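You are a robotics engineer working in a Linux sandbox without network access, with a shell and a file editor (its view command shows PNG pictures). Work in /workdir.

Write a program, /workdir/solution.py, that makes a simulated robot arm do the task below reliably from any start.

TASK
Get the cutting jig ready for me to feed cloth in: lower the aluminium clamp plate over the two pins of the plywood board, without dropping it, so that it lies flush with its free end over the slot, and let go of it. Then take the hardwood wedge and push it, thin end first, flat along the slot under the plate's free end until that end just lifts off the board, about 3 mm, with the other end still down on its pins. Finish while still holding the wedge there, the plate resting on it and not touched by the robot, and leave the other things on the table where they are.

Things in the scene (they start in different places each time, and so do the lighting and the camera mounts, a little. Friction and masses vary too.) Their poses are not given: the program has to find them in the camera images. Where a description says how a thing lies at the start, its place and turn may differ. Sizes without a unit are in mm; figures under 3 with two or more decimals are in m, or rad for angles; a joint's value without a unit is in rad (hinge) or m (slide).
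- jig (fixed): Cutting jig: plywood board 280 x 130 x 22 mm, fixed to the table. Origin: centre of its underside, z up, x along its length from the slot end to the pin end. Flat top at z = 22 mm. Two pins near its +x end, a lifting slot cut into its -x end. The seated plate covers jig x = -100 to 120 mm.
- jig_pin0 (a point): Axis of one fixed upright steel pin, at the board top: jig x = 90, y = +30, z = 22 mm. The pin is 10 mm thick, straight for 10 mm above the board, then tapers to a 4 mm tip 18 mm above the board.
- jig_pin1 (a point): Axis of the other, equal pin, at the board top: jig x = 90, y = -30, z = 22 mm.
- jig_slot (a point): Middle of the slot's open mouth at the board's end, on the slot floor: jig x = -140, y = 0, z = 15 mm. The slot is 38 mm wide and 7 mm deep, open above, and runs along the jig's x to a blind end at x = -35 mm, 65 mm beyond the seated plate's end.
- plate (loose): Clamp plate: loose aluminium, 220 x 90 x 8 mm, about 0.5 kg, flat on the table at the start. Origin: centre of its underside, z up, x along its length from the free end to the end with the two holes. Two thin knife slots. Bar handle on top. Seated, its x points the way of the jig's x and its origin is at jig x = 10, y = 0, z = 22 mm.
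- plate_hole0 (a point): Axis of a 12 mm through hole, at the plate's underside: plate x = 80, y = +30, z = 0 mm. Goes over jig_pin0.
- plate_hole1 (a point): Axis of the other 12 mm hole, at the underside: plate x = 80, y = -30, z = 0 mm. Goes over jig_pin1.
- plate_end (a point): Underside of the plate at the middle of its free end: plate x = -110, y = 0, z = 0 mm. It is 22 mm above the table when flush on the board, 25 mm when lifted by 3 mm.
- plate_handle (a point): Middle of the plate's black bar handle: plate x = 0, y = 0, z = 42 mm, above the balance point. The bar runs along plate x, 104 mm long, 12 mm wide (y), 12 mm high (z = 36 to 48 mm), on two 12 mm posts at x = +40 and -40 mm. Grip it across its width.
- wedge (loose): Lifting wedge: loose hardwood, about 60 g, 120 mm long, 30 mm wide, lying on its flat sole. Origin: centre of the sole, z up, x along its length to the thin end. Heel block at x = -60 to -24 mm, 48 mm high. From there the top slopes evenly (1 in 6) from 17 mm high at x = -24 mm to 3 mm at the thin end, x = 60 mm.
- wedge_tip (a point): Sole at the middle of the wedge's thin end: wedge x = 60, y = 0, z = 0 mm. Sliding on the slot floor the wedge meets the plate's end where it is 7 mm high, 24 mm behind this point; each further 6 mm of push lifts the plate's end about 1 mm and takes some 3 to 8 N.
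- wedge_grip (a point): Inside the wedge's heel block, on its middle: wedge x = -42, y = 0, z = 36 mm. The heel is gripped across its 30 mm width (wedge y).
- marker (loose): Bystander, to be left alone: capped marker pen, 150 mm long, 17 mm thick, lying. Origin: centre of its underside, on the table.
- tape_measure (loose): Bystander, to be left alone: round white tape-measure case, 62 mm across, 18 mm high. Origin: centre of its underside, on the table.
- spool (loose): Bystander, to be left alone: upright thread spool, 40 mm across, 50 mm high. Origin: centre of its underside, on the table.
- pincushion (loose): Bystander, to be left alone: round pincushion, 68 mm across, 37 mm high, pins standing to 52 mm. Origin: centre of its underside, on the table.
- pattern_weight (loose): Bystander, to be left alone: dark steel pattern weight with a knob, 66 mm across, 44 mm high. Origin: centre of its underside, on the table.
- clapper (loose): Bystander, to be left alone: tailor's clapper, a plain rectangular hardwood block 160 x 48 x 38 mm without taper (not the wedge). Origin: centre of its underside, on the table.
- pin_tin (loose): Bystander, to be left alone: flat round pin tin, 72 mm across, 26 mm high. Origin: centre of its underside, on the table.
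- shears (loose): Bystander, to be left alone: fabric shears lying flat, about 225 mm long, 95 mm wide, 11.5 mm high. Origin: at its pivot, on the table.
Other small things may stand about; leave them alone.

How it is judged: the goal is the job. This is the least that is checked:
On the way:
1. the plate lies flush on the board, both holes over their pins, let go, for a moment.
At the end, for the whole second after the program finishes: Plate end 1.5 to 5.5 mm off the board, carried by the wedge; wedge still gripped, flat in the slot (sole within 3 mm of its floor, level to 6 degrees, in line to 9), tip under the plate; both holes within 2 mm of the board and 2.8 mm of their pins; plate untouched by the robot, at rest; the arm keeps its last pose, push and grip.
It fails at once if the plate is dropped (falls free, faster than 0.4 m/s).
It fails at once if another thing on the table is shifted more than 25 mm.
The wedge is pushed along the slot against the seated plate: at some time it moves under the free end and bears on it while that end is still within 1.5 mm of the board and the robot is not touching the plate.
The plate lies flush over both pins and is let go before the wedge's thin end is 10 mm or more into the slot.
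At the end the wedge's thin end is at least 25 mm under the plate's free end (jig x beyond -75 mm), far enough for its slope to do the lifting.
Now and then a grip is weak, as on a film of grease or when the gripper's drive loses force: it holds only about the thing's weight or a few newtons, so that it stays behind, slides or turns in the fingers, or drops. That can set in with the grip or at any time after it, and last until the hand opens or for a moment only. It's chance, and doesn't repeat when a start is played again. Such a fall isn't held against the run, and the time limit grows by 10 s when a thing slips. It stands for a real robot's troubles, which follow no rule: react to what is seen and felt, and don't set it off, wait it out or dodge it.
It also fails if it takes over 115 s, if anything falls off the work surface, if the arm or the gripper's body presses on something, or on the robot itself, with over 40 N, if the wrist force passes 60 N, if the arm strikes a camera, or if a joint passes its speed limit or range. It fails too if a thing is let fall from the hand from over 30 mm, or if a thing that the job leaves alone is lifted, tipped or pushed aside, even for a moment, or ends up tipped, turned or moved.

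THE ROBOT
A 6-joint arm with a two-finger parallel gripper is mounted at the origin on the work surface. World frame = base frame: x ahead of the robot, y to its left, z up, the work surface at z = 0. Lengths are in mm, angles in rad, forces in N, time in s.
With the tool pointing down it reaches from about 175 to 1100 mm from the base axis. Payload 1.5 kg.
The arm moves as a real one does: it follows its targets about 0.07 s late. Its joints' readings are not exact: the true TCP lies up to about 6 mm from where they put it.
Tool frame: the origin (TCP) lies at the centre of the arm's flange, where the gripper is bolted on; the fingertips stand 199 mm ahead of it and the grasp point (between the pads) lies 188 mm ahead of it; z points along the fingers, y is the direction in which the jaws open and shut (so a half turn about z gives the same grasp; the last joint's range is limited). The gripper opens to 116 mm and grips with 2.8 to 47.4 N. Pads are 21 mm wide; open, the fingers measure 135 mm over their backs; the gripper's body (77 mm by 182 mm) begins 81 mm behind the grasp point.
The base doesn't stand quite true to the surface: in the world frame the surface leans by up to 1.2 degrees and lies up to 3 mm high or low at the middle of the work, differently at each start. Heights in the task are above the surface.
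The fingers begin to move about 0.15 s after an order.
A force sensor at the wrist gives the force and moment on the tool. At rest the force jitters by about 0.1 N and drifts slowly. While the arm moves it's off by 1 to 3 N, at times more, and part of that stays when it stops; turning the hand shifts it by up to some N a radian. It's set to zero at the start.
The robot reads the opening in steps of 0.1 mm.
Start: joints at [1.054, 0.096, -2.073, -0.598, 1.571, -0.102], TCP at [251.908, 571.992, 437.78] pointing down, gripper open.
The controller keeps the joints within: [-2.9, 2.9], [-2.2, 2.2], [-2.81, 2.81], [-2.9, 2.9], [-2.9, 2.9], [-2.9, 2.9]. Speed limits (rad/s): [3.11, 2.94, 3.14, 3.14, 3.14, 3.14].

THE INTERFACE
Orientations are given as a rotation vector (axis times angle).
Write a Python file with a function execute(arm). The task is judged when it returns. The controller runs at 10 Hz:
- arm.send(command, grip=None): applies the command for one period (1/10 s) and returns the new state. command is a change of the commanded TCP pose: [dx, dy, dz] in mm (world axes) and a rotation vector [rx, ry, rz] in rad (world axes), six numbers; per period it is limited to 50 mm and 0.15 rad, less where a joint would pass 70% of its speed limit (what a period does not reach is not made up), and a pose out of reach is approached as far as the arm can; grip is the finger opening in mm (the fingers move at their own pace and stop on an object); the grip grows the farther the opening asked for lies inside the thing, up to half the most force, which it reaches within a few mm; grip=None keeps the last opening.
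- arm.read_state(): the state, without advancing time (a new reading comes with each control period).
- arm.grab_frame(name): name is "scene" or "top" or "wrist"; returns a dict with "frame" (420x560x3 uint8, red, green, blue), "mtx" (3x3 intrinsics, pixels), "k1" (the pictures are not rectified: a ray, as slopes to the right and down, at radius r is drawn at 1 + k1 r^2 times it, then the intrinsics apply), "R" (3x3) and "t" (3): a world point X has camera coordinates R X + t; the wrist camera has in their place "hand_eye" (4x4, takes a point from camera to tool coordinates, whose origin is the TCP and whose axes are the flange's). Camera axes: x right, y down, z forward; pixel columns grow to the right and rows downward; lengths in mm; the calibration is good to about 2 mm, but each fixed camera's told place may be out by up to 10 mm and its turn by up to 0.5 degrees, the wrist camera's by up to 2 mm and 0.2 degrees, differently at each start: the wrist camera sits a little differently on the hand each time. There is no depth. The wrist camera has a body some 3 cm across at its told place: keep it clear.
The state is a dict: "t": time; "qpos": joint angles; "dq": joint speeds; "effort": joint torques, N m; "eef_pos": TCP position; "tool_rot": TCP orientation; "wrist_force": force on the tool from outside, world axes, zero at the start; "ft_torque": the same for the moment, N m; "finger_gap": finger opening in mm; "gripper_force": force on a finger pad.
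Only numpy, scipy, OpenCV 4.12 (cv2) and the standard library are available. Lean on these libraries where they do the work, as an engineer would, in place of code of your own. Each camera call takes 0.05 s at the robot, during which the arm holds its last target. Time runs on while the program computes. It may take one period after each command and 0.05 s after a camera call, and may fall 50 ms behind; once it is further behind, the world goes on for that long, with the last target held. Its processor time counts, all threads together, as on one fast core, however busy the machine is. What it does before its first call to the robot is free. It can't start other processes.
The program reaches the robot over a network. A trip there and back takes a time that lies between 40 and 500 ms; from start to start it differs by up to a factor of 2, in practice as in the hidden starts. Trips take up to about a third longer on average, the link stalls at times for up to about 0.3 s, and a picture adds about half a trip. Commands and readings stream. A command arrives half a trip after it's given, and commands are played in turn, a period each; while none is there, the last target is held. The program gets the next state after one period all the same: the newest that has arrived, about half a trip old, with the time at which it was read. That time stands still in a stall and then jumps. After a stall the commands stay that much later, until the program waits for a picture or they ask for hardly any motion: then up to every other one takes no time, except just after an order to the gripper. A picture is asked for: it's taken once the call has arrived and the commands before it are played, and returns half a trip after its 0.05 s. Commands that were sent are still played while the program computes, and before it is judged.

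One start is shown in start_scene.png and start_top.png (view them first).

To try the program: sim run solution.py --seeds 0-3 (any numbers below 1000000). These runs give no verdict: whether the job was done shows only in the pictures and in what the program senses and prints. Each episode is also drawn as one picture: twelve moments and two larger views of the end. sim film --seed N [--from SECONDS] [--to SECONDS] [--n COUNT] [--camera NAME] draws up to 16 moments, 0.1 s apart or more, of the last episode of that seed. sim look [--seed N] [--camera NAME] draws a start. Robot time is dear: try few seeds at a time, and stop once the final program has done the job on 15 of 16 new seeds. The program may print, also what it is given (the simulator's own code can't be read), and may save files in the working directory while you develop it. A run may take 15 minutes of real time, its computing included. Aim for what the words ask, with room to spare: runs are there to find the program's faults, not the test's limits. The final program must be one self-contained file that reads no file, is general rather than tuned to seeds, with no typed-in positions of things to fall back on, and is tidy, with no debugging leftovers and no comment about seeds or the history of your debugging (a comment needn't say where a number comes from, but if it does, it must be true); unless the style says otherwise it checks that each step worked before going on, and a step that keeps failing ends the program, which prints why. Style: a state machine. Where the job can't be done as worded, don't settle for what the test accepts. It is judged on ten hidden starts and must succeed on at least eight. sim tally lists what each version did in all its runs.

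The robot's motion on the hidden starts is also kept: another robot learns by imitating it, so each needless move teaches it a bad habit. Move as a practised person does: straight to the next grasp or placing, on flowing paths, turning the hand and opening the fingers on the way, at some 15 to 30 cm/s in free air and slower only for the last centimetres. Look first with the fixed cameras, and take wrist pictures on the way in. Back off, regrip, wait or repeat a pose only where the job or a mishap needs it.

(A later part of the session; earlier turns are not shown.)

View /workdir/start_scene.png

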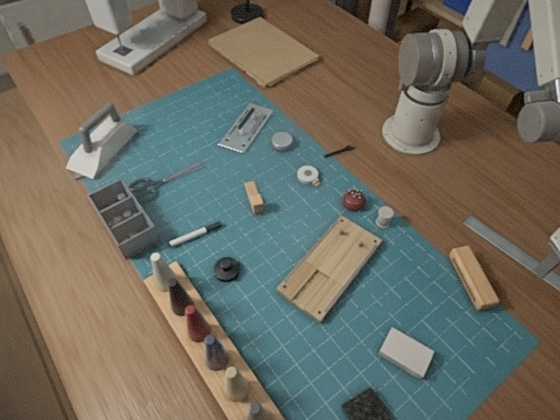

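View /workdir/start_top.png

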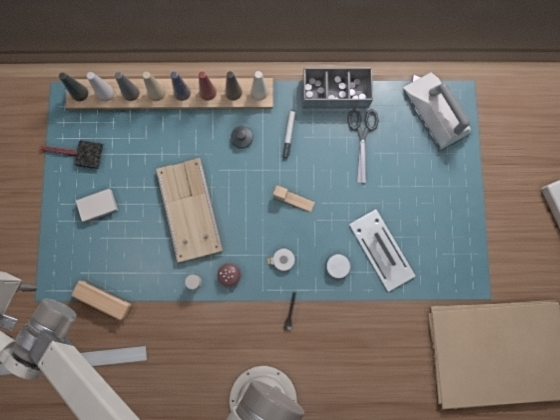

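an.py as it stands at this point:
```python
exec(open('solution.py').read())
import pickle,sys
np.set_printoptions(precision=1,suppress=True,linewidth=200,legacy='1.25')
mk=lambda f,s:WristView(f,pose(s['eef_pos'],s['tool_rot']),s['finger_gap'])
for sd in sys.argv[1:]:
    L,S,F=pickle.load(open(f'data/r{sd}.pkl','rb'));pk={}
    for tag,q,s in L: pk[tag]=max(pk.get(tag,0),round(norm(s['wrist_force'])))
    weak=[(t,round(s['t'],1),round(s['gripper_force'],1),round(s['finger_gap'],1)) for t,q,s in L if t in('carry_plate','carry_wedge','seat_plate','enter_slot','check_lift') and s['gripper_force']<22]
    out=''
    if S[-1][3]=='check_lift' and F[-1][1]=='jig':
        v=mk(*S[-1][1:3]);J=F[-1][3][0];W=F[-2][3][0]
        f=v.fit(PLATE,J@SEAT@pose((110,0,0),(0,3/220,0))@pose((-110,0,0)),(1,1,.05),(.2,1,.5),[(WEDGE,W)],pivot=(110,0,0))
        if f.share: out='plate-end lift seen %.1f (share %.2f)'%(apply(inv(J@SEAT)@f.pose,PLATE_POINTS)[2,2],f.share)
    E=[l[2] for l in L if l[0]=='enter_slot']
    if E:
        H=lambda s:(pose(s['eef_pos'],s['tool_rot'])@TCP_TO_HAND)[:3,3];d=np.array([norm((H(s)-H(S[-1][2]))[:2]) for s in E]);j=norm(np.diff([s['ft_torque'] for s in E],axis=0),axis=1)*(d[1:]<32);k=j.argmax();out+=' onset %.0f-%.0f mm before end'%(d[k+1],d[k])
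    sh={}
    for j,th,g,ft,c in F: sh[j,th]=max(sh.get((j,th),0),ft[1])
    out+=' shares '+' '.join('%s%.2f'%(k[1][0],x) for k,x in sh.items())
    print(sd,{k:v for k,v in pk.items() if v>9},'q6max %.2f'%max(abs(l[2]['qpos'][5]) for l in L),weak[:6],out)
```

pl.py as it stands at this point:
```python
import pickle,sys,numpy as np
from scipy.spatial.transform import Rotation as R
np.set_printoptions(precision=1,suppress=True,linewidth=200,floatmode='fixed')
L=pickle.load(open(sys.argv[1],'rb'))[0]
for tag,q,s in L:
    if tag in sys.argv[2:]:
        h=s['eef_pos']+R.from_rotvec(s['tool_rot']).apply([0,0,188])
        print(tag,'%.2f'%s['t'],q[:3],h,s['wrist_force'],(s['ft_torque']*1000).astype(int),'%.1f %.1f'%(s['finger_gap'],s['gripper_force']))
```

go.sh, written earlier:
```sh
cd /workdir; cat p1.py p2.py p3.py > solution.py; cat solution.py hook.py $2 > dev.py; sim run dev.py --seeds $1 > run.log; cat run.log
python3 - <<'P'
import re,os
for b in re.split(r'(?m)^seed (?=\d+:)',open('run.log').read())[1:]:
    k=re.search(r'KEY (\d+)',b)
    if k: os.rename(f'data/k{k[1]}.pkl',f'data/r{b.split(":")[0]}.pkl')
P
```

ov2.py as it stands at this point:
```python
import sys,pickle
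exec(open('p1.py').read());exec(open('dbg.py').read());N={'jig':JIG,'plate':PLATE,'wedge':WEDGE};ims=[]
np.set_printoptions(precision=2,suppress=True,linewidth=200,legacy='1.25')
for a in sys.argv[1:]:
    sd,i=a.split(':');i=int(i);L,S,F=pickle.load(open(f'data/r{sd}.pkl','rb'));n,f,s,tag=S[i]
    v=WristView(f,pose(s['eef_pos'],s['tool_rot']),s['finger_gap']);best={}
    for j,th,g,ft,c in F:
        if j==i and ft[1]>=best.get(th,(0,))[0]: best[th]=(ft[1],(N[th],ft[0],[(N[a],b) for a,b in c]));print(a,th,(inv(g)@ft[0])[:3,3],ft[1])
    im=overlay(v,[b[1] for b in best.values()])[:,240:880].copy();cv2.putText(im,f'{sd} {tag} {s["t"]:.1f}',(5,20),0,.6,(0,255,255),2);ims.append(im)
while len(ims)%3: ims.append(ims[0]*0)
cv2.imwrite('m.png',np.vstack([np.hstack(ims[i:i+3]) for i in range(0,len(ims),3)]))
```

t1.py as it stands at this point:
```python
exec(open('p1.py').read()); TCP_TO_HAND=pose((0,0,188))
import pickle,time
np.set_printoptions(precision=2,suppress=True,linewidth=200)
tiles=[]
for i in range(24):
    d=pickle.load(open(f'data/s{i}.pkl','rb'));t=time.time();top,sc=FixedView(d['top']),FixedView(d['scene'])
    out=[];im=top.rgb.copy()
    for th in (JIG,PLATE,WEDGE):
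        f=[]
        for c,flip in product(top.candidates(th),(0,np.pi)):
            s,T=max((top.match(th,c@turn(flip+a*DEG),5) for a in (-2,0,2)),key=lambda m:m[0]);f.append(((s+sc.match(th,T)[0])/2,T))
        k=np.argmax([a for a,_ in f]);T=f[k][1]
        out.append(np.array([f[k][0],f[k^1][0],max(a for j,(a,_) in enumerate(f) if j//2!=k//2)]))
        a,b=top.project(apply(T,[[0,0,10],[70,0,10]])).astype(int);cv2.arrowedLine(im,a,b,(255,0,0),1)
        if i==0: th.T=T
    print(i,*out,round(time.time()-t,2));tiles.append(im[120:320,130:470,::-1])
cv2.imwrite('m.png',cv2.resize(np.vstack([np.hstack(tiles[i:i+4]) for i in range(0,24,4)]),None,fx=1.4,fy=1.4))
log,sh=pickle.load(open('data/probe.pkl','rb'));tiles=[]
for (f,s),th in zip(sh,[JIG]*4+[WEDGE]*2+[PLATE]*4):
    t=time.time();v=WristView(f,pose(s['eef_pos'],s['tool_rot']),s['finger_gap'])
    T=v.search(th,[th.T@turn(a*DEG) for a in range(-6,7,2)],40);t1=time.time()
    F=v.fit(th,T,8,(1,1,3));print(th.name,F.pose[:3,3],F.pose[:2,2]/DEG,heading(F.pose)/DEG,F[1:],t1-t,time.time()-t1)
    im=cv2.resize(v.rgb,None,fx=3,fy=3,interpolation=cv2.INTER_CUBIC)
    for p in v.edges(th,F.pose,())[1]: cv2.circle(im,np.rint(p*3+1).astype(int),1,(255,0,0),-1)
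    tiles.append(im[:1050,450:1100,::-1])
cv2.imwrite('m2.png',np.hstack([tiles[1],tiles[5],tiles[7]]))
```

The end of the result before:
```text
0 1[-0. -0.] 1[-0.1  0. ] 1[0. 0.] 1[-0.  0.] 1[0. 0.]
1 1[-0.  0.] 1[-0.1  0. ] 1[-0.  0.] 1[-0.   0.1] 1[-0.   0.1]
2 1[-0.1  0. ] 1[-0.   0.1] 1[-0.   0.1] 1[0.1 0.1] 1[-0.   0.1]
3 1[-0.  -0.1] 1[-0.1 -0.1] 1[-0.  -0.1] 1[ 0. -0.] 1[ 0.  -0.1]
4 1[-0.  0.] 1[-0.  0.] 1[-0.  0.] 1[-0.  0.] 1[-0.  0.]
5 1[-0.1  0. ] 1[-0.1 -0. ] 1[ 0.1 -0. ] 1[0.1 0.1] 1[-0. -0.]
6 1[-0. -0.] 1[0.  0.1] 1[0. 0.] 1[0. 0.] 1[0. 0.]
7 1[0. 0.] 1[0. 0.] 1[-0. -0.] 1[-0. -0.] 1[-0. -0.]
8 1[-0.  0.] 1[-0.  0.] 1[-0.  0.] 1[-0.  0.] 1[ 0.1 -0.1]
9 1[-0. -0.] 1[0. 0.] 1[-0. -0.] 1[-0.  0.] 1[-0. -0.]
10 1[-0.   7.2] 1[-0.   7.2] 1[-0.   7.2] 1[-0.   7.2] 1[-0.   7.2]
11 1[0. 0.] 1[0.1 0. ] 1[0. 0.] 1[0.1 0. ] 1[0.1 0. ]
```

```bash
cd /workdir; F='KEY|printed|drawn|approach$|lies flush'; bash go.sh 10 | grep -v -E "$F" | cut -c1-170; grep -q Traceback run.log || { bash go.sh 12-19 | grep -v -E "$F" | cut -c1-170; python3 an.py 10 12 13 14 15 16 17 18 19; }
```

```text
seed 10: stopped at 23.88 s: the program stopped with an error, or used up its computing time (23.88 s, 0.63 s of it while the program computed)
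  peaks (forces smoothed over 0.04 s; joint_speed as a share of its limit): {'wrist_N': 22.05, 'joint_speed': 0.36}
    Traceback (most recent call last):
      File "/workdir/dev.py", line 1090, in execute
        job.run();print('END',sh(inv(job.poses[JIG]@in_slot(FINAL_TIP))@job.robot.hand@job.held),job.load())
        ~~~~~~~^^
      File "/workdir/dev.py", line 642, in run
        state = state()
      File "/workdir/dev.py", line 1084, in g
        if n in 'survey reach_down grasp carry_plate seat_plate release_plate carry_wedge enter_slot'.split(): return f()
                                                                                                                      ~^^
      File "/workdir/dev.py", line 972, in carry_wedge
        if not self.see_slot(view, level_known):
               ~~~~~~~~~~~~~^^^^^^^^^^^^^^^^^^^
      File "/workdir/dev.py", line 782, in see_slot
        fit = best_of(view.fit(JIG, T, (3, 3, 0.1 if level_known else 1), (0.05, 0.05, 0.3), covers, mouth[:3, 3])
      File "/workdir/dev.py", line 609, in best_of
        return max(fits, key=lambda fit: fit.share)
      File "/workdir/dev.py", line 782, in <genexpr>
        fit = best_of(view.fit(JIG, T, (3, 3, 0.1 if level_known else 1), (0.05, 0.05, 0.3), covers, mouth[:3, 3])
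                      ~~~~~~~~^^^^^^^^^^^^^^^^^^^^^^^^^^^^^^^^^^^^^^^^^^^^^^^^^^^^^^^^^^^^^^^^^^^^^^^^^^^^^^^^^^^^
    TypeError: execute.<locals>.fit() takes from 5 to 6 positional arguments but 7 were given
1 run
```

```bash
cd /workdir; sed -i 's/covers, mouth\[:3, 3\])/covers, pivot=mouth[:3, 3])/' p3.py; F='KEY|printed|drawn|approach$|lies flush'; bash go.sh 10 | grep -v -E "$F" | cut -c1-170; grep -q Traceback run.log || { bash go.sh 12-19 | grep -v -E "$F" | cut -c1-170; python3 an.py 10 12 13 14 15 16 17 18 19; }
```

```text
seed 10: ran (28.97 s, 0.88 s of it while the program computed)
  peaks (forces smoothed over 0.04 s; joint_speed as a share of its limit): {'wrist_N': 24.86, 'joint_speed': 0.36}
    26.7 check_lift side 0 [47.14 -0.32  1.42 -0.03  0.05 -0.01] [ 4.04 -1.13  6.04]
     27.5 s: done: the wedge holds the plate's end about 2.7 mm off the board
    END [ 0.71  0.92 -0.57  0.21 -0.18  0.4 ] [ 3.85 -1.19  6.49]
1 run
seed 12: ran (28.83 s, 0.79 s of it while the program computed)
  peaks (forces smoothed over 0.04 s; joint_speed as a share of its limit): {'wrist_N': 17.14, 'joint_speed': 0.41}
    26.8 check_lift side 3 [50.85  0.97  0.73  0.01  0.13 -0.09] [1.87 0.16 0.13]
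     27.4 s: done: the wedge holds the plate's end about 3.3 mm off the board
    END [-1.38  1.13  0.44  0.14  0.12  0.6 ] [ 1.31 -1.42  1.19]
seed 13: ran (47.93 s, 1.44 s of it while the program computed)
  peaks (forces smoothed over 0.04 s; joint_speed as a share of its limit): {'wrist_N': 27.22, 'joint_speed': 0.39}
     20.0 s: the wrist cannot turn the wedge far enough in one grip
    20.0 set_down
    38.4 check_lift side 3 [44.56 -0.09  2.72 -0.    0.51 -0.  ] [4.52 1.01 7.81]
     39.2 s: the wedge, which lifts the plate 4.8 mm, needs adjusting
    39.2 adjust_wedge
    39.6 check_lift side 3 [52.08 -0.49  2.3   0.16  0.02 -0.26] [4.79 1.12 8.51]
     40.4 s: the wedge, which lifts the plate 6.0 mm, needs adjusting
    40.4 adjust_wedge
    40.8 check_lift side 3 [57.27  0.21  2.55  0.1  -0.3  -0.04] [3.73 1.15 7.23]
     41.6 s: the wedge, which lifts the plate 6.1 mm, needs adjusting
    41.6 adjust_wedge
    41.9 check_lift side 3 [57.44  0.22  2.56  0.15 -0.51  0.15] [-4.67 -0.88 14.19]
     42.6 s: the wedge, which lifts the plate 6.0 mm, needs adjusting
    42.6 adjust_wedge
    43.0 check_lift side 3 [56.98  0.2   2.58  0.14 -0.31  0.27] [-1.67 -1.04  5.92]
     43.8 s: the wedge, which lifts the plate 5.5 mm, needs adjusting
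    43.8 adjust_wedge
    44.1 check_lift side 3 [55.8   0.18  2.29 -0.01 -0.27 -0.02] [-3.71 -0.8   9.89]
     44.9 s: the wedge, which lifts the plate 5.4 mm, needs adjusting
    44.9 adjust_wedge
    45.2 check_lift side 3 [55.25  0.12  2.34  0.08 -0.2   0.01] [-1.88 -0.34  6.63]
     46.0 s: the wedge, which lifts the plate 5.3 mm, needs adjusting
    46.0 adjust_wedge
    Stopped check_lift was tried 7 times for the wedge
seed 14: ran (28.47 s, 0.73 s of it while the program computed)
  peaks (forces smoothed over 0.04 s; joint_speed as a share of its limit): {'wrist_N': 20.78, 'joint_speed': 0.39}
    26.2 check_lift side 3 [47.39 -0.13  0.55  0.    0.09 -0.  ] [ 1.34  0.01 -2.68]
     26.9 s: done: the wedge holds the plate's end about 3.0 mm off the board
    END [-0.21 -0.03 -0.04  0.29 -0.02 -0.11] [ 1.38 -0.07 -2.3 ]
seed 15: ran (78.69 s, 2.52 s of it while the program computed)
  peaks (forces smoothed over 0.04 s; joint_speed as a share of its limit): {'wrist_N': 30.99, 'joint_speed': 0.51}
    23.9 back_out
     23.9 s: the wedge has not gone in under the plate
     25.7 s: the wedge is slipping in the fingers
    25.7 set_down
     37.6 s: the wedge is slipping in the fingers
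    37.6 set_down
    49.5 back_out
     49.5 s: the wedge has not gone in under the plate
     51.3 s: the wedge is slipping in the fingers
    51.3 set_down
     63.8 s: the wedge is slipping in the fingers
    63.8 set_down
    76.9 back_out
     76.9 s: the wedge has not gone in under the plate
    Stopped carry_wedge was tried 7 times for the wedge
seed 16: ran (30.6 s, 0.92 s of it while the program computed)
  peaks (forces smoothed over 0.04 s; joint_speed as a share of its limit): {'wrist_N': 9.49, 'joint_speed': 0.47}
    25.9 check_lift side 3 [45.89  1.48  0.57  0.02  0.09 -0.13] [ 1.47  0.23 -2.85]
     26.7 s: the wedge, which lifts the plate 5.9 mm, needs adjusting
    26.7 adjust_wedge
    27.2 check_lift side 3 [53.55 -1.78  3.09  0.21 -0.24 -0.84] [ 1.39  0.29 -2.76]
     27.9 s: the wedge, which lifts the plate 4.5 mm, needs adjusting
    27.9 adjust_wedge
    28.3 check_lift side 3 [55.49 -0.27  1.36  0.1   0.07 -0.15] [ 0.12  0.56 -1.79]
     29.1 s: done: the wedge holds the plate's end about 4.3 mm off the board
    END [-0.39 -0.17  1.29  0.12  0.02 -0.02] [-0.16  0.09  3.44]
seed 17: ran (35.83 s, 1.15 s of it while the program computed)
  peaks (forces smoothed over 0.04 s; joint_speed as a share of its limit): {'wrist_N': 15.43, 'joint_speed': 0.48}
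    27.0 check_lift side 3 [47.28 -0.71  2.26 -0.1   0.4  -0.01] [4.22 0.02 7.79]
     27.7 s: the wedge, which lifts the plate 4.5 mm, needs adjusting
    27.7 adjust_wedge
    28.1 check_lift side 3 [52.41 -0.01  1.98  0.24  0.17  0.37] [ 4.59 -0.12  8.07]
     28.8 s: the wedge, which lifts the plate 5.2 mm, needs adjusting
    28.8 adjust_wedge
    29.1 check_lift side 3 [55.79  0.32  2.12  0.29  0.22 -0.06] [3.61 0.09 7.23]
     29.9 s: the wedge, which lifts the plate 5.4 mm, needs adjusting
    29.9 adjust_wedge
    30.3 check_lift side 3 [55.89  0.29  2.26  0.35  0.06 -0.03] [ 2.92 -3.15  9.41]
     30.9 s: the wedge, which lifts the plate 5.3 mm, needs adjusting
    30.9 adjust_wedge
    31.2 check_lift side 3 [55.97  0.33  2.21  0.4   0.13 -0.04] [ 0.99 -4.44 11.97]
     31.9 s: the wedge, which lifts the plate 5.5 mm, needs adjusting
    31.9 adjust_wedge
    32.2 check_lift side 3 [55.94 -0.06  2.32  0.25  0.08 -0.11] [ 0.68 -4.32 11.37]
     32.9 s: the wedge, which lifts the plate 5.2 mm, needs adjusting
    32.9 adjust_wedge
    33.3 check_lift side 3 [56.05 -0.26  2.14  0.24  0.24 -0.17] [ 0.01 -3.69 10.79]
     33.9 s: the wedge, which lifts the plate 5.5 mm, needs adjusting
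    33.9 adjust_wedge
    Stopped check_lift was tried 7 times for the wedge
seed 18: ran (27.29 s, 0.85 s of it while the program computed)
  peaks (forces smoothed over 0.04 s; joint_speed as a share of its limit): {'wrist_N': 9.99, 'joint_speed': 0.54}
    24.4 check_lift side 3 [51.09 -0.13  0.51  0.    0.09  0.  ] [ 1.02  0.42 -2.56]
     24.9 s: the wedge, which lifts the plate 2.0 mm, needs adjusting
    24.9 adjust_wedge
    25.3 check_lift side 3 [54.79  0.03 -0.81  0.04  0.45  0.2 ] [ 1.01  0.21 -2.47]
     25.8 s: done: the wedge holds the plate's end about 3.2 mm off the board
    END [ 0.35 -0.3   0.16  0.14  0.38 -0.13] [ 1.02  0.29 -2.21]
seed 19: ran (31.58 s, 0.82 s of it while the program computed)
  peaks (forces smoothed over 0.04 s; joint_speed as a share of its limit): {'wrist_N': 19.96, 'joint_speed': 0.23}
    8.7 let_go
      8.7 s: the plate has slipped
    29.5 check_lift side 3 [50.4  -0.33  0.56 -0.    0.1   0.01] [ 1.91  0.54 -2.08]
     30.1 s: done: the wedge holds the plate's end about 3.0 mm off the board
    END [-0.16 -0.34  0.04 -0.01  0.29 -0.65] [ 1.21  0.71 -1.55]
8 run
10 {'release_plate': 25} q6max 2.79 [] plate-end lift seen 3.5 (share 0.97) onset 24-30 mm before end shares p0.97 p0.97 j0.98 p0.97 w0.98 w0.89 j1.00 w0.88 j1.00
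12 {'seat_plate': 10, 'release_plate': 18} q6max 2.68 []  onset 19-23 mm before end shares p0.98 p0.96 j1.00 p0.96 w0.87 w0.90 j1.00 w0.92 j0.89
13 {'seat_plate': 11, 'release_plate': 23, 'set_down': 27, 'adjust_wedge': 14} q6max 2.68 []  onset 26-30 mm before end shares p0.98 p0.91 j0.90 p0.93 w0.96 w1.00 w0.93 w0.85 j0.75 w0.93 j0.85 w0.94 j0.78 w0.96 j0.78 w0.94 j0.79 w0.94 j0.77 w0.97 j0.78 w0.97 j0.73
14 {'release_plate': 21} q6max 1.91 []  onset 22-26 mm before end shares p0.97 p0.98 j0.95 p0.94 w0.93 w0.91 j0.74 w0.96 j0.79
15 {'release_plate': 13, 'carry_wedge': 31, 'enter_slot': 26, 'back_out': 31, 'set_down': 14} q6max 1.93 [('carry_wedge', 47.9, 3.3, 30.0)]  onset 17-8 mm before end shares p0.93 p0.99 j1.00 p0.99 w0.92 w0.82 j1.00 w0.87 w0.88 w0.96 w0.75 w0.87 w0.96 w0.78 j0.98 w0.86 w0.92 w0.96 w0.84 w0.87 w0.95 w0.77 j0.98
16 {'release_plate': 10} q6max 1.69 []  onset 29-32 mm before end shares p0.93 p0.94 j0.97 p0.98 w0.82 w0.93 j0.95 w0.85 j0.88 w0.89 j0.91 w0.90 j0.86
17 {'release_plate': 16, 'check_lift': 12, 'adjust_wedge': 13} q6max 2.77 [('enter_slot', 25.1, 5.6, 30.0)]  onset 25-29 mm before end shares p0.98 p0.89 j0.98 p0.88 w0.91 w0.87 j0.95 w0.86 j0.95 w0.87 j0.91 w0.88 j0.92 w0.90 j0.94 w0.88 j0.94 w0.91 j0.92 w0.88 j0.94
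18 {} q6max 1.81 []  onset 30-34 mm before end shares p0.99 p0.96 j1.00 p0.94 w0.94 w0.90 j0.86 w0.94 j0.87 w0.94 j0.83
19 {'release_plate': 19} q6max 0.39 [('carry_plate', 8.3, 7.0, 10.1), ('carry_plate', 8.4, 0.0, 1.1), ('carry_plate', 8.6, 0.0, 0.4), ('carry_plate', 8.7, 0.0, 0.4)]  onset 21-25 mm before end shares p0.95 p0.92 p0.97 j0.97 p0.98 w0.84 w0.97 j0.87 w0.97 j0.91
```

```bash
cd /workdir; cat > t6.py <<'E'
exec(open('solution.py').read())
import pickle,sys
np.set_printoptions(precision=1,suppress=True,linewidth=200,legacy='1.25')
G=pose(WEDGE.grip)
for sd in sys.argv[1:]:
    L,S,F=pickle.load(open(f'data/r{sd}.pkl','rb'));n=0;print('--',sd)
    for j,th,g,ft,c in F:
        if th=='wedge' and S[j][3]!='approach' and n<6:
            T=inv(g@G)@ft[0]@G;n+=1;print(j,S[j][3],T[:3,3],rotvec_of(T)/DEG,round(ft[1],2))
E
python3 t6.py 13 15 16 17 18; python3 ov2.py 15:5 15:6 15:10 16:5 16:6 16:7 13:7 13:8 17:6 >/dev/null; python3 pl.py data/r15.pkl enter_slot 2>/dev/null| head -22
```

View /workdir/m.png

```text
-- 13
6 set_down [-0.5 -0.   0.4] [ 0.2 -0.2  0.2] 1.0
6 set_down [-0.6  0.   0.1] [ 0.1 -0.3  0.1] 0.99
8 carry_wedge [-2.   1.2  2.6] [ 0.3  0.  -0.4] 0.85
9 check_lift [ 0.6 -0.6 -0.9] [ 0. -2.  0.] 0.93
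9 check_lift [ 0.3 -0.4 -0.2] [ 0.1 -0.5 -0.2] 0.81
10 check_lift [ 0.3 -0.2 -0.8] [ 0.  -1.5  0.1] 0.94
-- 15
6 carry_wedge [ 2.5 -2.1 -2.3] [ 0.3  1.9 -1.9] 0.76
6 carry_wedge [-0.1  1.  -3.8] [ 1.2  2.5 -0.5] 0.69
6 carry_wedge [ 2.3  0.5 -4.4] [ 1.2  1.8 -0.5] 0.77
6 carry_wedge [-0.   0.8 -4.7] [ 1.1  1.5 -0.4] 0.82
6 carry_wedge [ 2.6  0.5 -4.9] [ 1.2 -1.4 -0.4] 0.76
7 carry_wedge [-2.3 -0.2 -0. ] [-0.1  0.4 -0. ] 0.29
-- 16
6 carry_wedge [-1.3 -0.8  1.8] [0.3 0.6 1. ] 0.93
6 carry_wedge [-0.9 -1.1  0.1] [0.1 0.5 1.2] 0.88
7 check_lift [-0.9  0.5  2.7] [ 0.2 -0.3 -0.8] 0.85
8 check_lift [-0.3  0.2  0.7] [ 0.  -0.4 -0.1] 0.87
8 check_lift [0. 0. 0.] [ 0.1 -0.1 -0.2] 0.89
9 check_lift [-0.3  0.1  0.6] [-0.  -0.6 -0. ] 0.87
-- 17
6 carry_wedge [-0.2 -0.7  1.1] [ 0.2 -0.3 -0.9] 0.87
6 carry_wedge [ 0.2 -1.   0.1] [ 0.3  0.  -1.2] 0.87
7 check_lift [-0.6  0.4 -1.6] [ 0.2 -1.9  0.3] 0.86
7 check_lift [-0.3  0.3 -0. ] [ 0.4 -0.3  0.4] 0.77
8 check_lift [-0.1 -0.1 -2. ] [ 0.1 -1.3 -0.1] 0.87
8 check_lift [-0.1  0.  -0. ] [ 0.2 -0.3 -0. ] 0.78
-- 18
6 carry_wedge [-2.  -0.3  1.5] [ 0.2  0.5 -0.3] 0.9
6 carry_wedge [-1.5 -0.6  0.1] [ 0.3  0.6 -0.4] 0.86
7 check_lift [-0.4  0.3  1.2] [0.1 0.2 0. ] 0.94
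7 check_lift [0.1 0.  0.1] [0.  0.3 0.2] 0.94
8 check_lift [-0.7  0.3  1.2] [ 0.2  0.9 -0.4] 0.94
8 check_lift [-0.1  0.   0.1] [ 0.1  0.3 -0.1] 0.9
enter_slot 23.28 [743.4  80.7 114.1] [743.9  81.1 115.2] [ 0.3 -1.0 -0.2] [  3  -4 -35] 30.0 23.6
enter_slot 23.40 [744.9  80.0 110.4] [743.8  81.1 115.1] [ 0.4 -0.9 -0.3] [ -9   0 -25] 30.0 23.6
enter_slot 23.49 [749.3  77.7  99.6] [743.7  81.1 114.3] [ 0.5 -0.7  0.1] [ -6   7 -25] 30.0 23.6
enter_slot 23.59 [754.6  75.1  85.9] [744.3  81.3 109.7] [-0.1 -1.4  0.7] [-27  32 -33] 30.0 23.6
enter_slot 23.72 [757.8  73.5  74.9] [750.4  80.1  96.2] [ 0.0 -1.0  1.0] [  7  -3 -34] 30.0 23.6
enter_slot 23.79 [758.7  73.2  67.5] [754.8  77.4  85.2] [ 0.1 -0.8 -0.1] [-29 -68 -30] 30.0 23.6
enter_slot 23.91 [758.8  73.3  62.9] [761.8  73.8  75.4] [-2.7 -4.5 26.0] [-341  988   77] 30.0 23.7
enter_slot 48.92 [740.3  79.0 112.6] [741.1  78.0 114.6] [ 0.4 -0.8 -0.3] [ -3   1 -29] 29.8 23.7
enter_slot 49.02 [741.7  78.5 108.9] [741.1  78.0 114.6] [ 0.4 -1.0 -0.1] [ -9  -2 -32] 29.8 23.7
enter_slot 49.11 [746.0  77.0  97.9] [740.9  78.0 113.7] [ 0.5 -0.7  0.2] [-14   6 -31] 29.8 23.7
enter_slot 49.22 [751.0  75.2  84.0] [740.4  79.2 104.4] [ 0.9 -0.5  0.1] [ -5  53 -29] 29.8 23.7
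enter_slot 49.32 [754.1  74.2  73.0] [744.8  79.6  94.3] [ 0.2 -1.0 -0.5] [ 12 -18 -31] 29.8 23.7
enter_slot 49.40 [754.9  74.0  65.6] [749.8  78.0  84.5] [ 0.5 -0.7 -0.2] [-20 -59 -32] 29.8 23.7
enter_slot 49.52 [755.0  74.1  61.0] [759.0  75.0  75.2] [-2.6 -4.2 23.4] [-161 1191  117] 30.0 23.7
enter_slot 76.26 [740.5  79.1 112.7] [741.4  78.0 115.1] [ 0.4 -0.8 -0.1] [-14  -2 -32] 30.0 23.5
enter_slot 76.38 [742.0  78.6 109.1] [741.3  77.9 115.0] [ 0.3 -0.8 -0.3] [-12   8 -34] 30.0 23.5
enter_slot 76.49 [746.4  76.9  98.1] [741.1  77.9 114.0] [ 0.3 -0.8  0.1] [-11   4 -30] 30.0 23.5
enter_slot 76.59 [751.9  75.0  84.0] [740.6  77.9 105.7] [-0.6 -1.2  0.9] [-32  55 -30] 30.0 23.5
enter_slot 76.65 [755.4  73.7  72.4] [742.9  78.5  98.1] [-0.5 -1.0  0.3] [ -9  24 -32] 30.0 23.5
enter_slot 76.75 [756.5  73.4  64.7] [750.0  78.1  84.1] [ 0.5 -1.1 -0.2] [ -5 -57 -34] 30.0 23.5
enter_slot 76.88 [756.5  73.5  59.8] [757.5  75.5  71.2] [-2.9 -1.9 19.8] [164 992  48] 30.0 23.7
```

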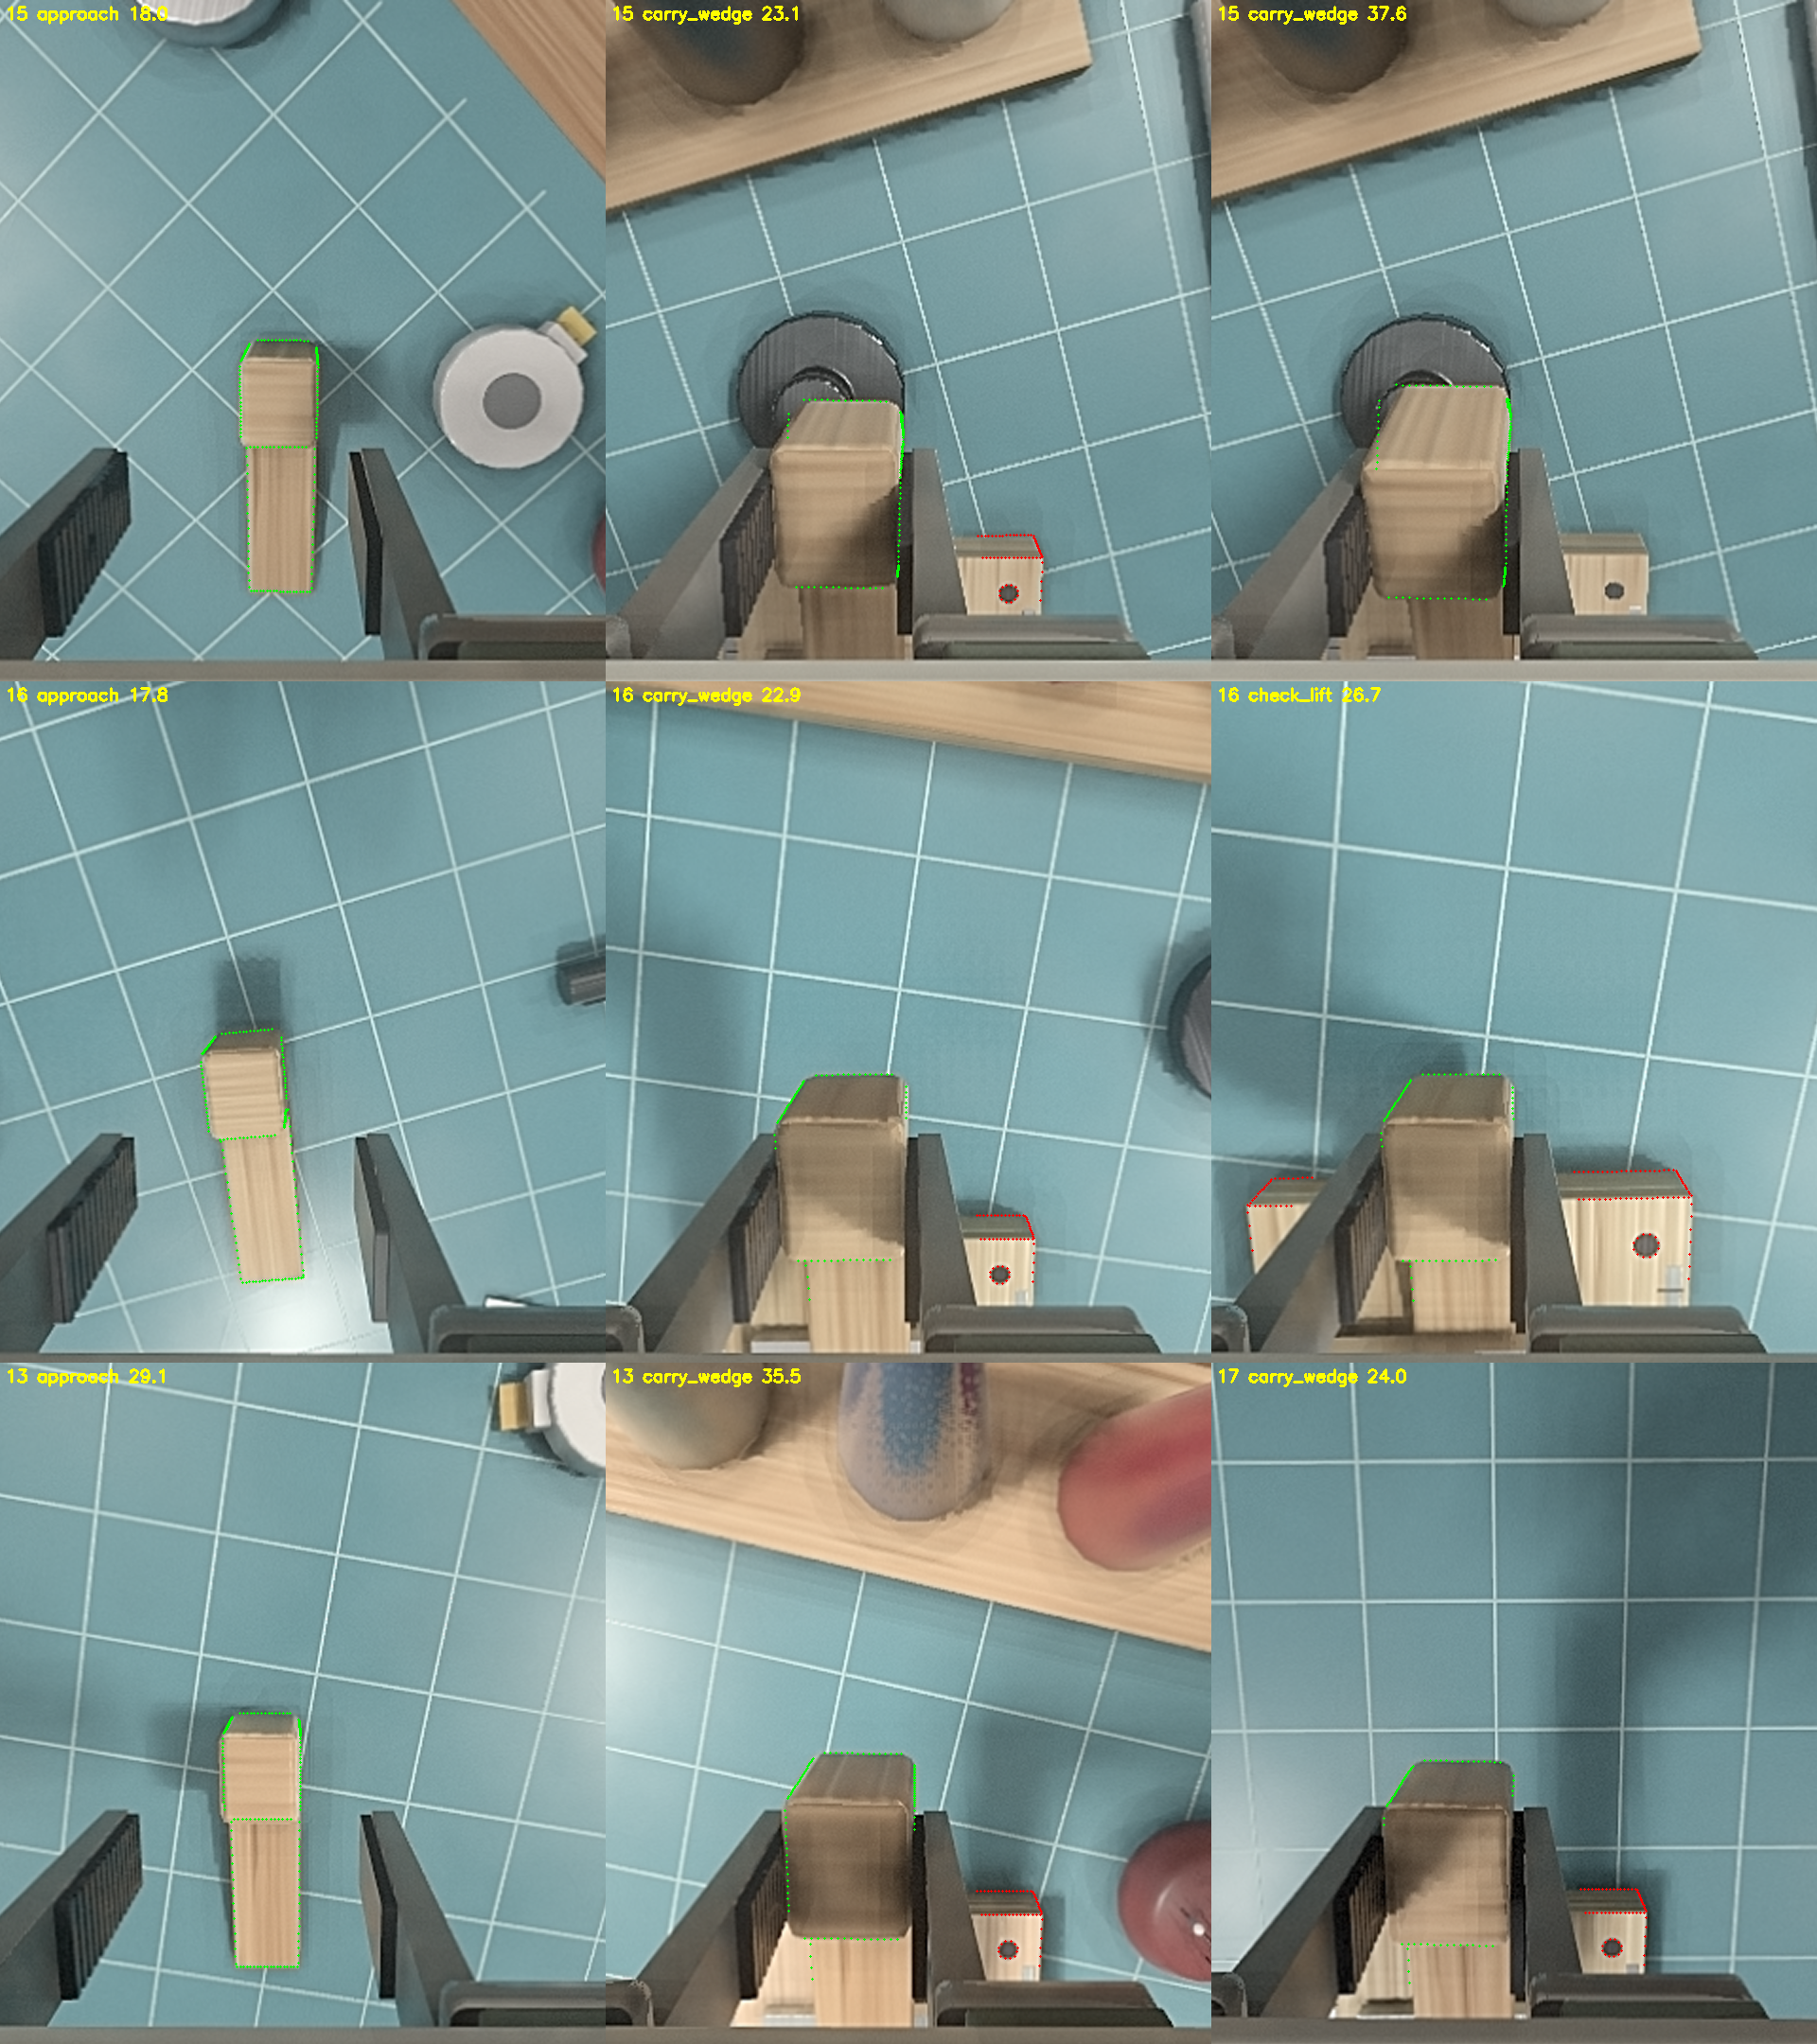

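```bash
cd /workdir; mkdir -p looks; for s in $(seq 100 199); do f=$(sim look --seed $s --camera top | awk '{print $2}'); cp $f looks/$s.png; done; cat > t7.py <<'E'
exec(open('solution.py').read())
import pickle
D=[pickle.load(open(f'data/s{i}.pkl','rb')) for i in range(24)];R=[]
for sd in [*range(24),*range(100,200)]:
    sh=D[sd]['top'] if sd<24 else dict(D[0]['top'],frame=cv2.imread(f'looks/{sd}.png')[...,::-1].copy())
    top=FixedView(sh);sc,J=find(JIG,top,top);free=top.plan(cv2.medianBlur(top.mat,3),0)>.3
    P=apply(inv(J),PLAN_CELLS[~free]);P=P[(abs(P[:,1])<30)&(P[:,0]<-165)];sp,PL=find(PLATE,top,top);sw,W=find(WEDGE,top,top)
    c=top.project(apply(J,(-170,0,0))).astype(int);R.append((round(-140-P[:,0].max()),sd,J[:2,3].round(),round(heading(J)/DEG)%360-180,cv2.resize(top.rgb[c[1]-50:c[1]+50,c[0]-50:c[0]+50,::-1],None,fx=3,fy=3),sc,sp,sw))
R.sort(key=lambda r:r[0]);print(*[r[:4] for r in R[:20]],sep='\n');print('max x',max(r[2][0] for r in R),'yaw',min(r[3] for r in R),max(r[3] for r in R),[sorted((round(r[k],2),r[1]) for r in R)[:3] for k in (5,6,7)])
cv2.imwrite('m.png',np.vstack([np.hstack([r[4] for r in R[i:i+6]]) for i in (0,6)]))
E
python3 t7.py
```

View /workdir/m.png

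```text
Traceback (most recent call last):
  File "/workdir/t7.py", line 8, in <module>
    c=top.project(apply(J,(-170,0,0))).astype(int);R.append((round(-140-P[:,0].max()),sd,J[:2,3].round(),round(heading(J)/DEG)%360-180,cv2.resize(top.rgb[c[1]-50:c[1]+50,c[0]-50:c[0]+50,::-1],None,fx=3,fy=3),sc,sp,sw))
                                                                        ~~~~~~~~~~^^
ValueError: zero-size array to reduction operation maximum which has no identity
```

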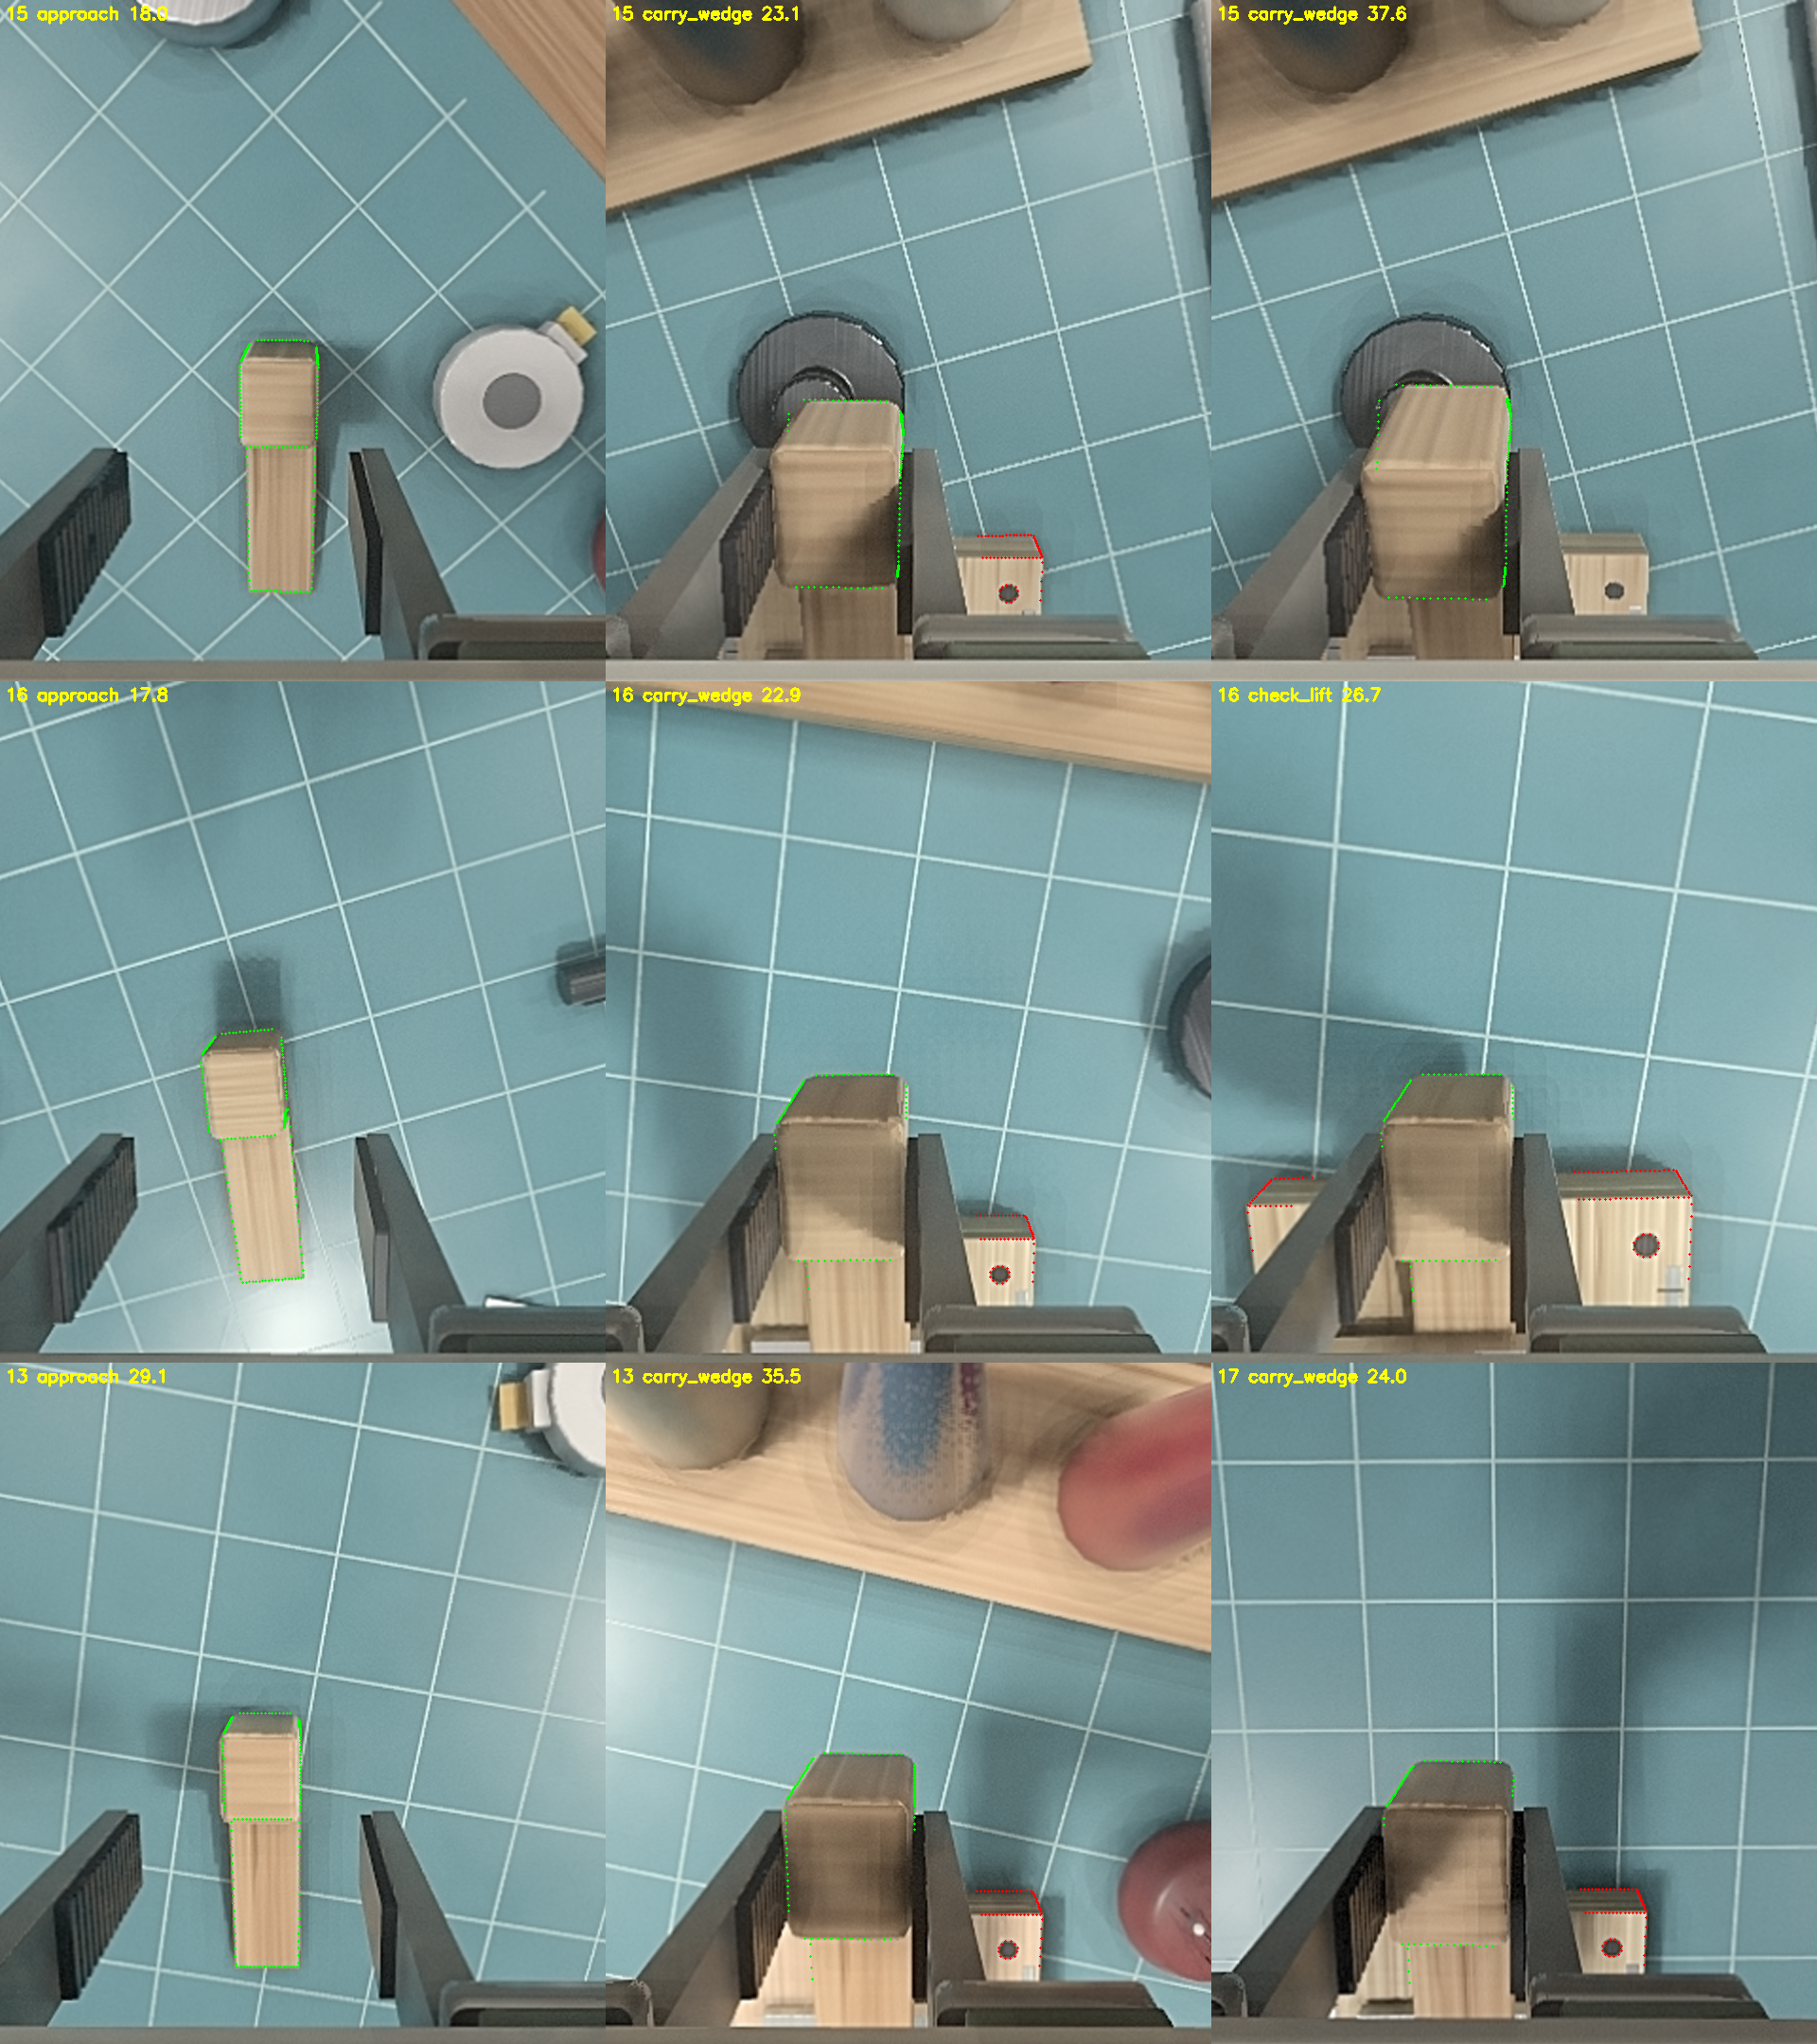

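```bash
cd /workdir; sed -i 's/P\[:,0\].max()/P[:,0].max(initial=-500)/' t7.py; python3 t7.py | sed 's/np.float64//g'
```

View /workdir/m.png

```text
(25, 117, array([558., 120.]), -6)
(31, 178, array([566., 128.]), -12)
(39, 15, array([547., 136.]), -16)
(43, 158, array([585., 120.]), -4)
(46, 129, array([545., 127.]), -10)
(47, 168, array([545.,  64.]), 10)
(51, 184, array([554.,  80.]), 6)
(62, 191, array([534., 120.]), -12)
(63, 181, array([550., 105.]), 2)
(65, 105, array([557., 156.]), -14)
(65, 114, array([591., 144.]), -12)
(66, 125, array([582.,  63.]), 10)
(67, 112, array([578., 188.]), -18)
(68, 9, array([585., 212.]), -12)
(73, 197, array([558., 107.]), -2)
(75, 188, array([542., 156.]), 2)
(78, 156, array([550., 156.]), -8)
(81, 123, array([517., 132.]), -8)
(84, 145, array([518., 155.]), -10)
(84, 195, array([542.,  47.]), -8)
max x 622.0 yaw -18 18 [[(0.53, 2), (0.53, 107), (0.53, 123)], [(0.77, 114), (0.8, 153), (0.82, 110)], [(0.83, 165), (0.83, 183), (0.84, 17)]]
```

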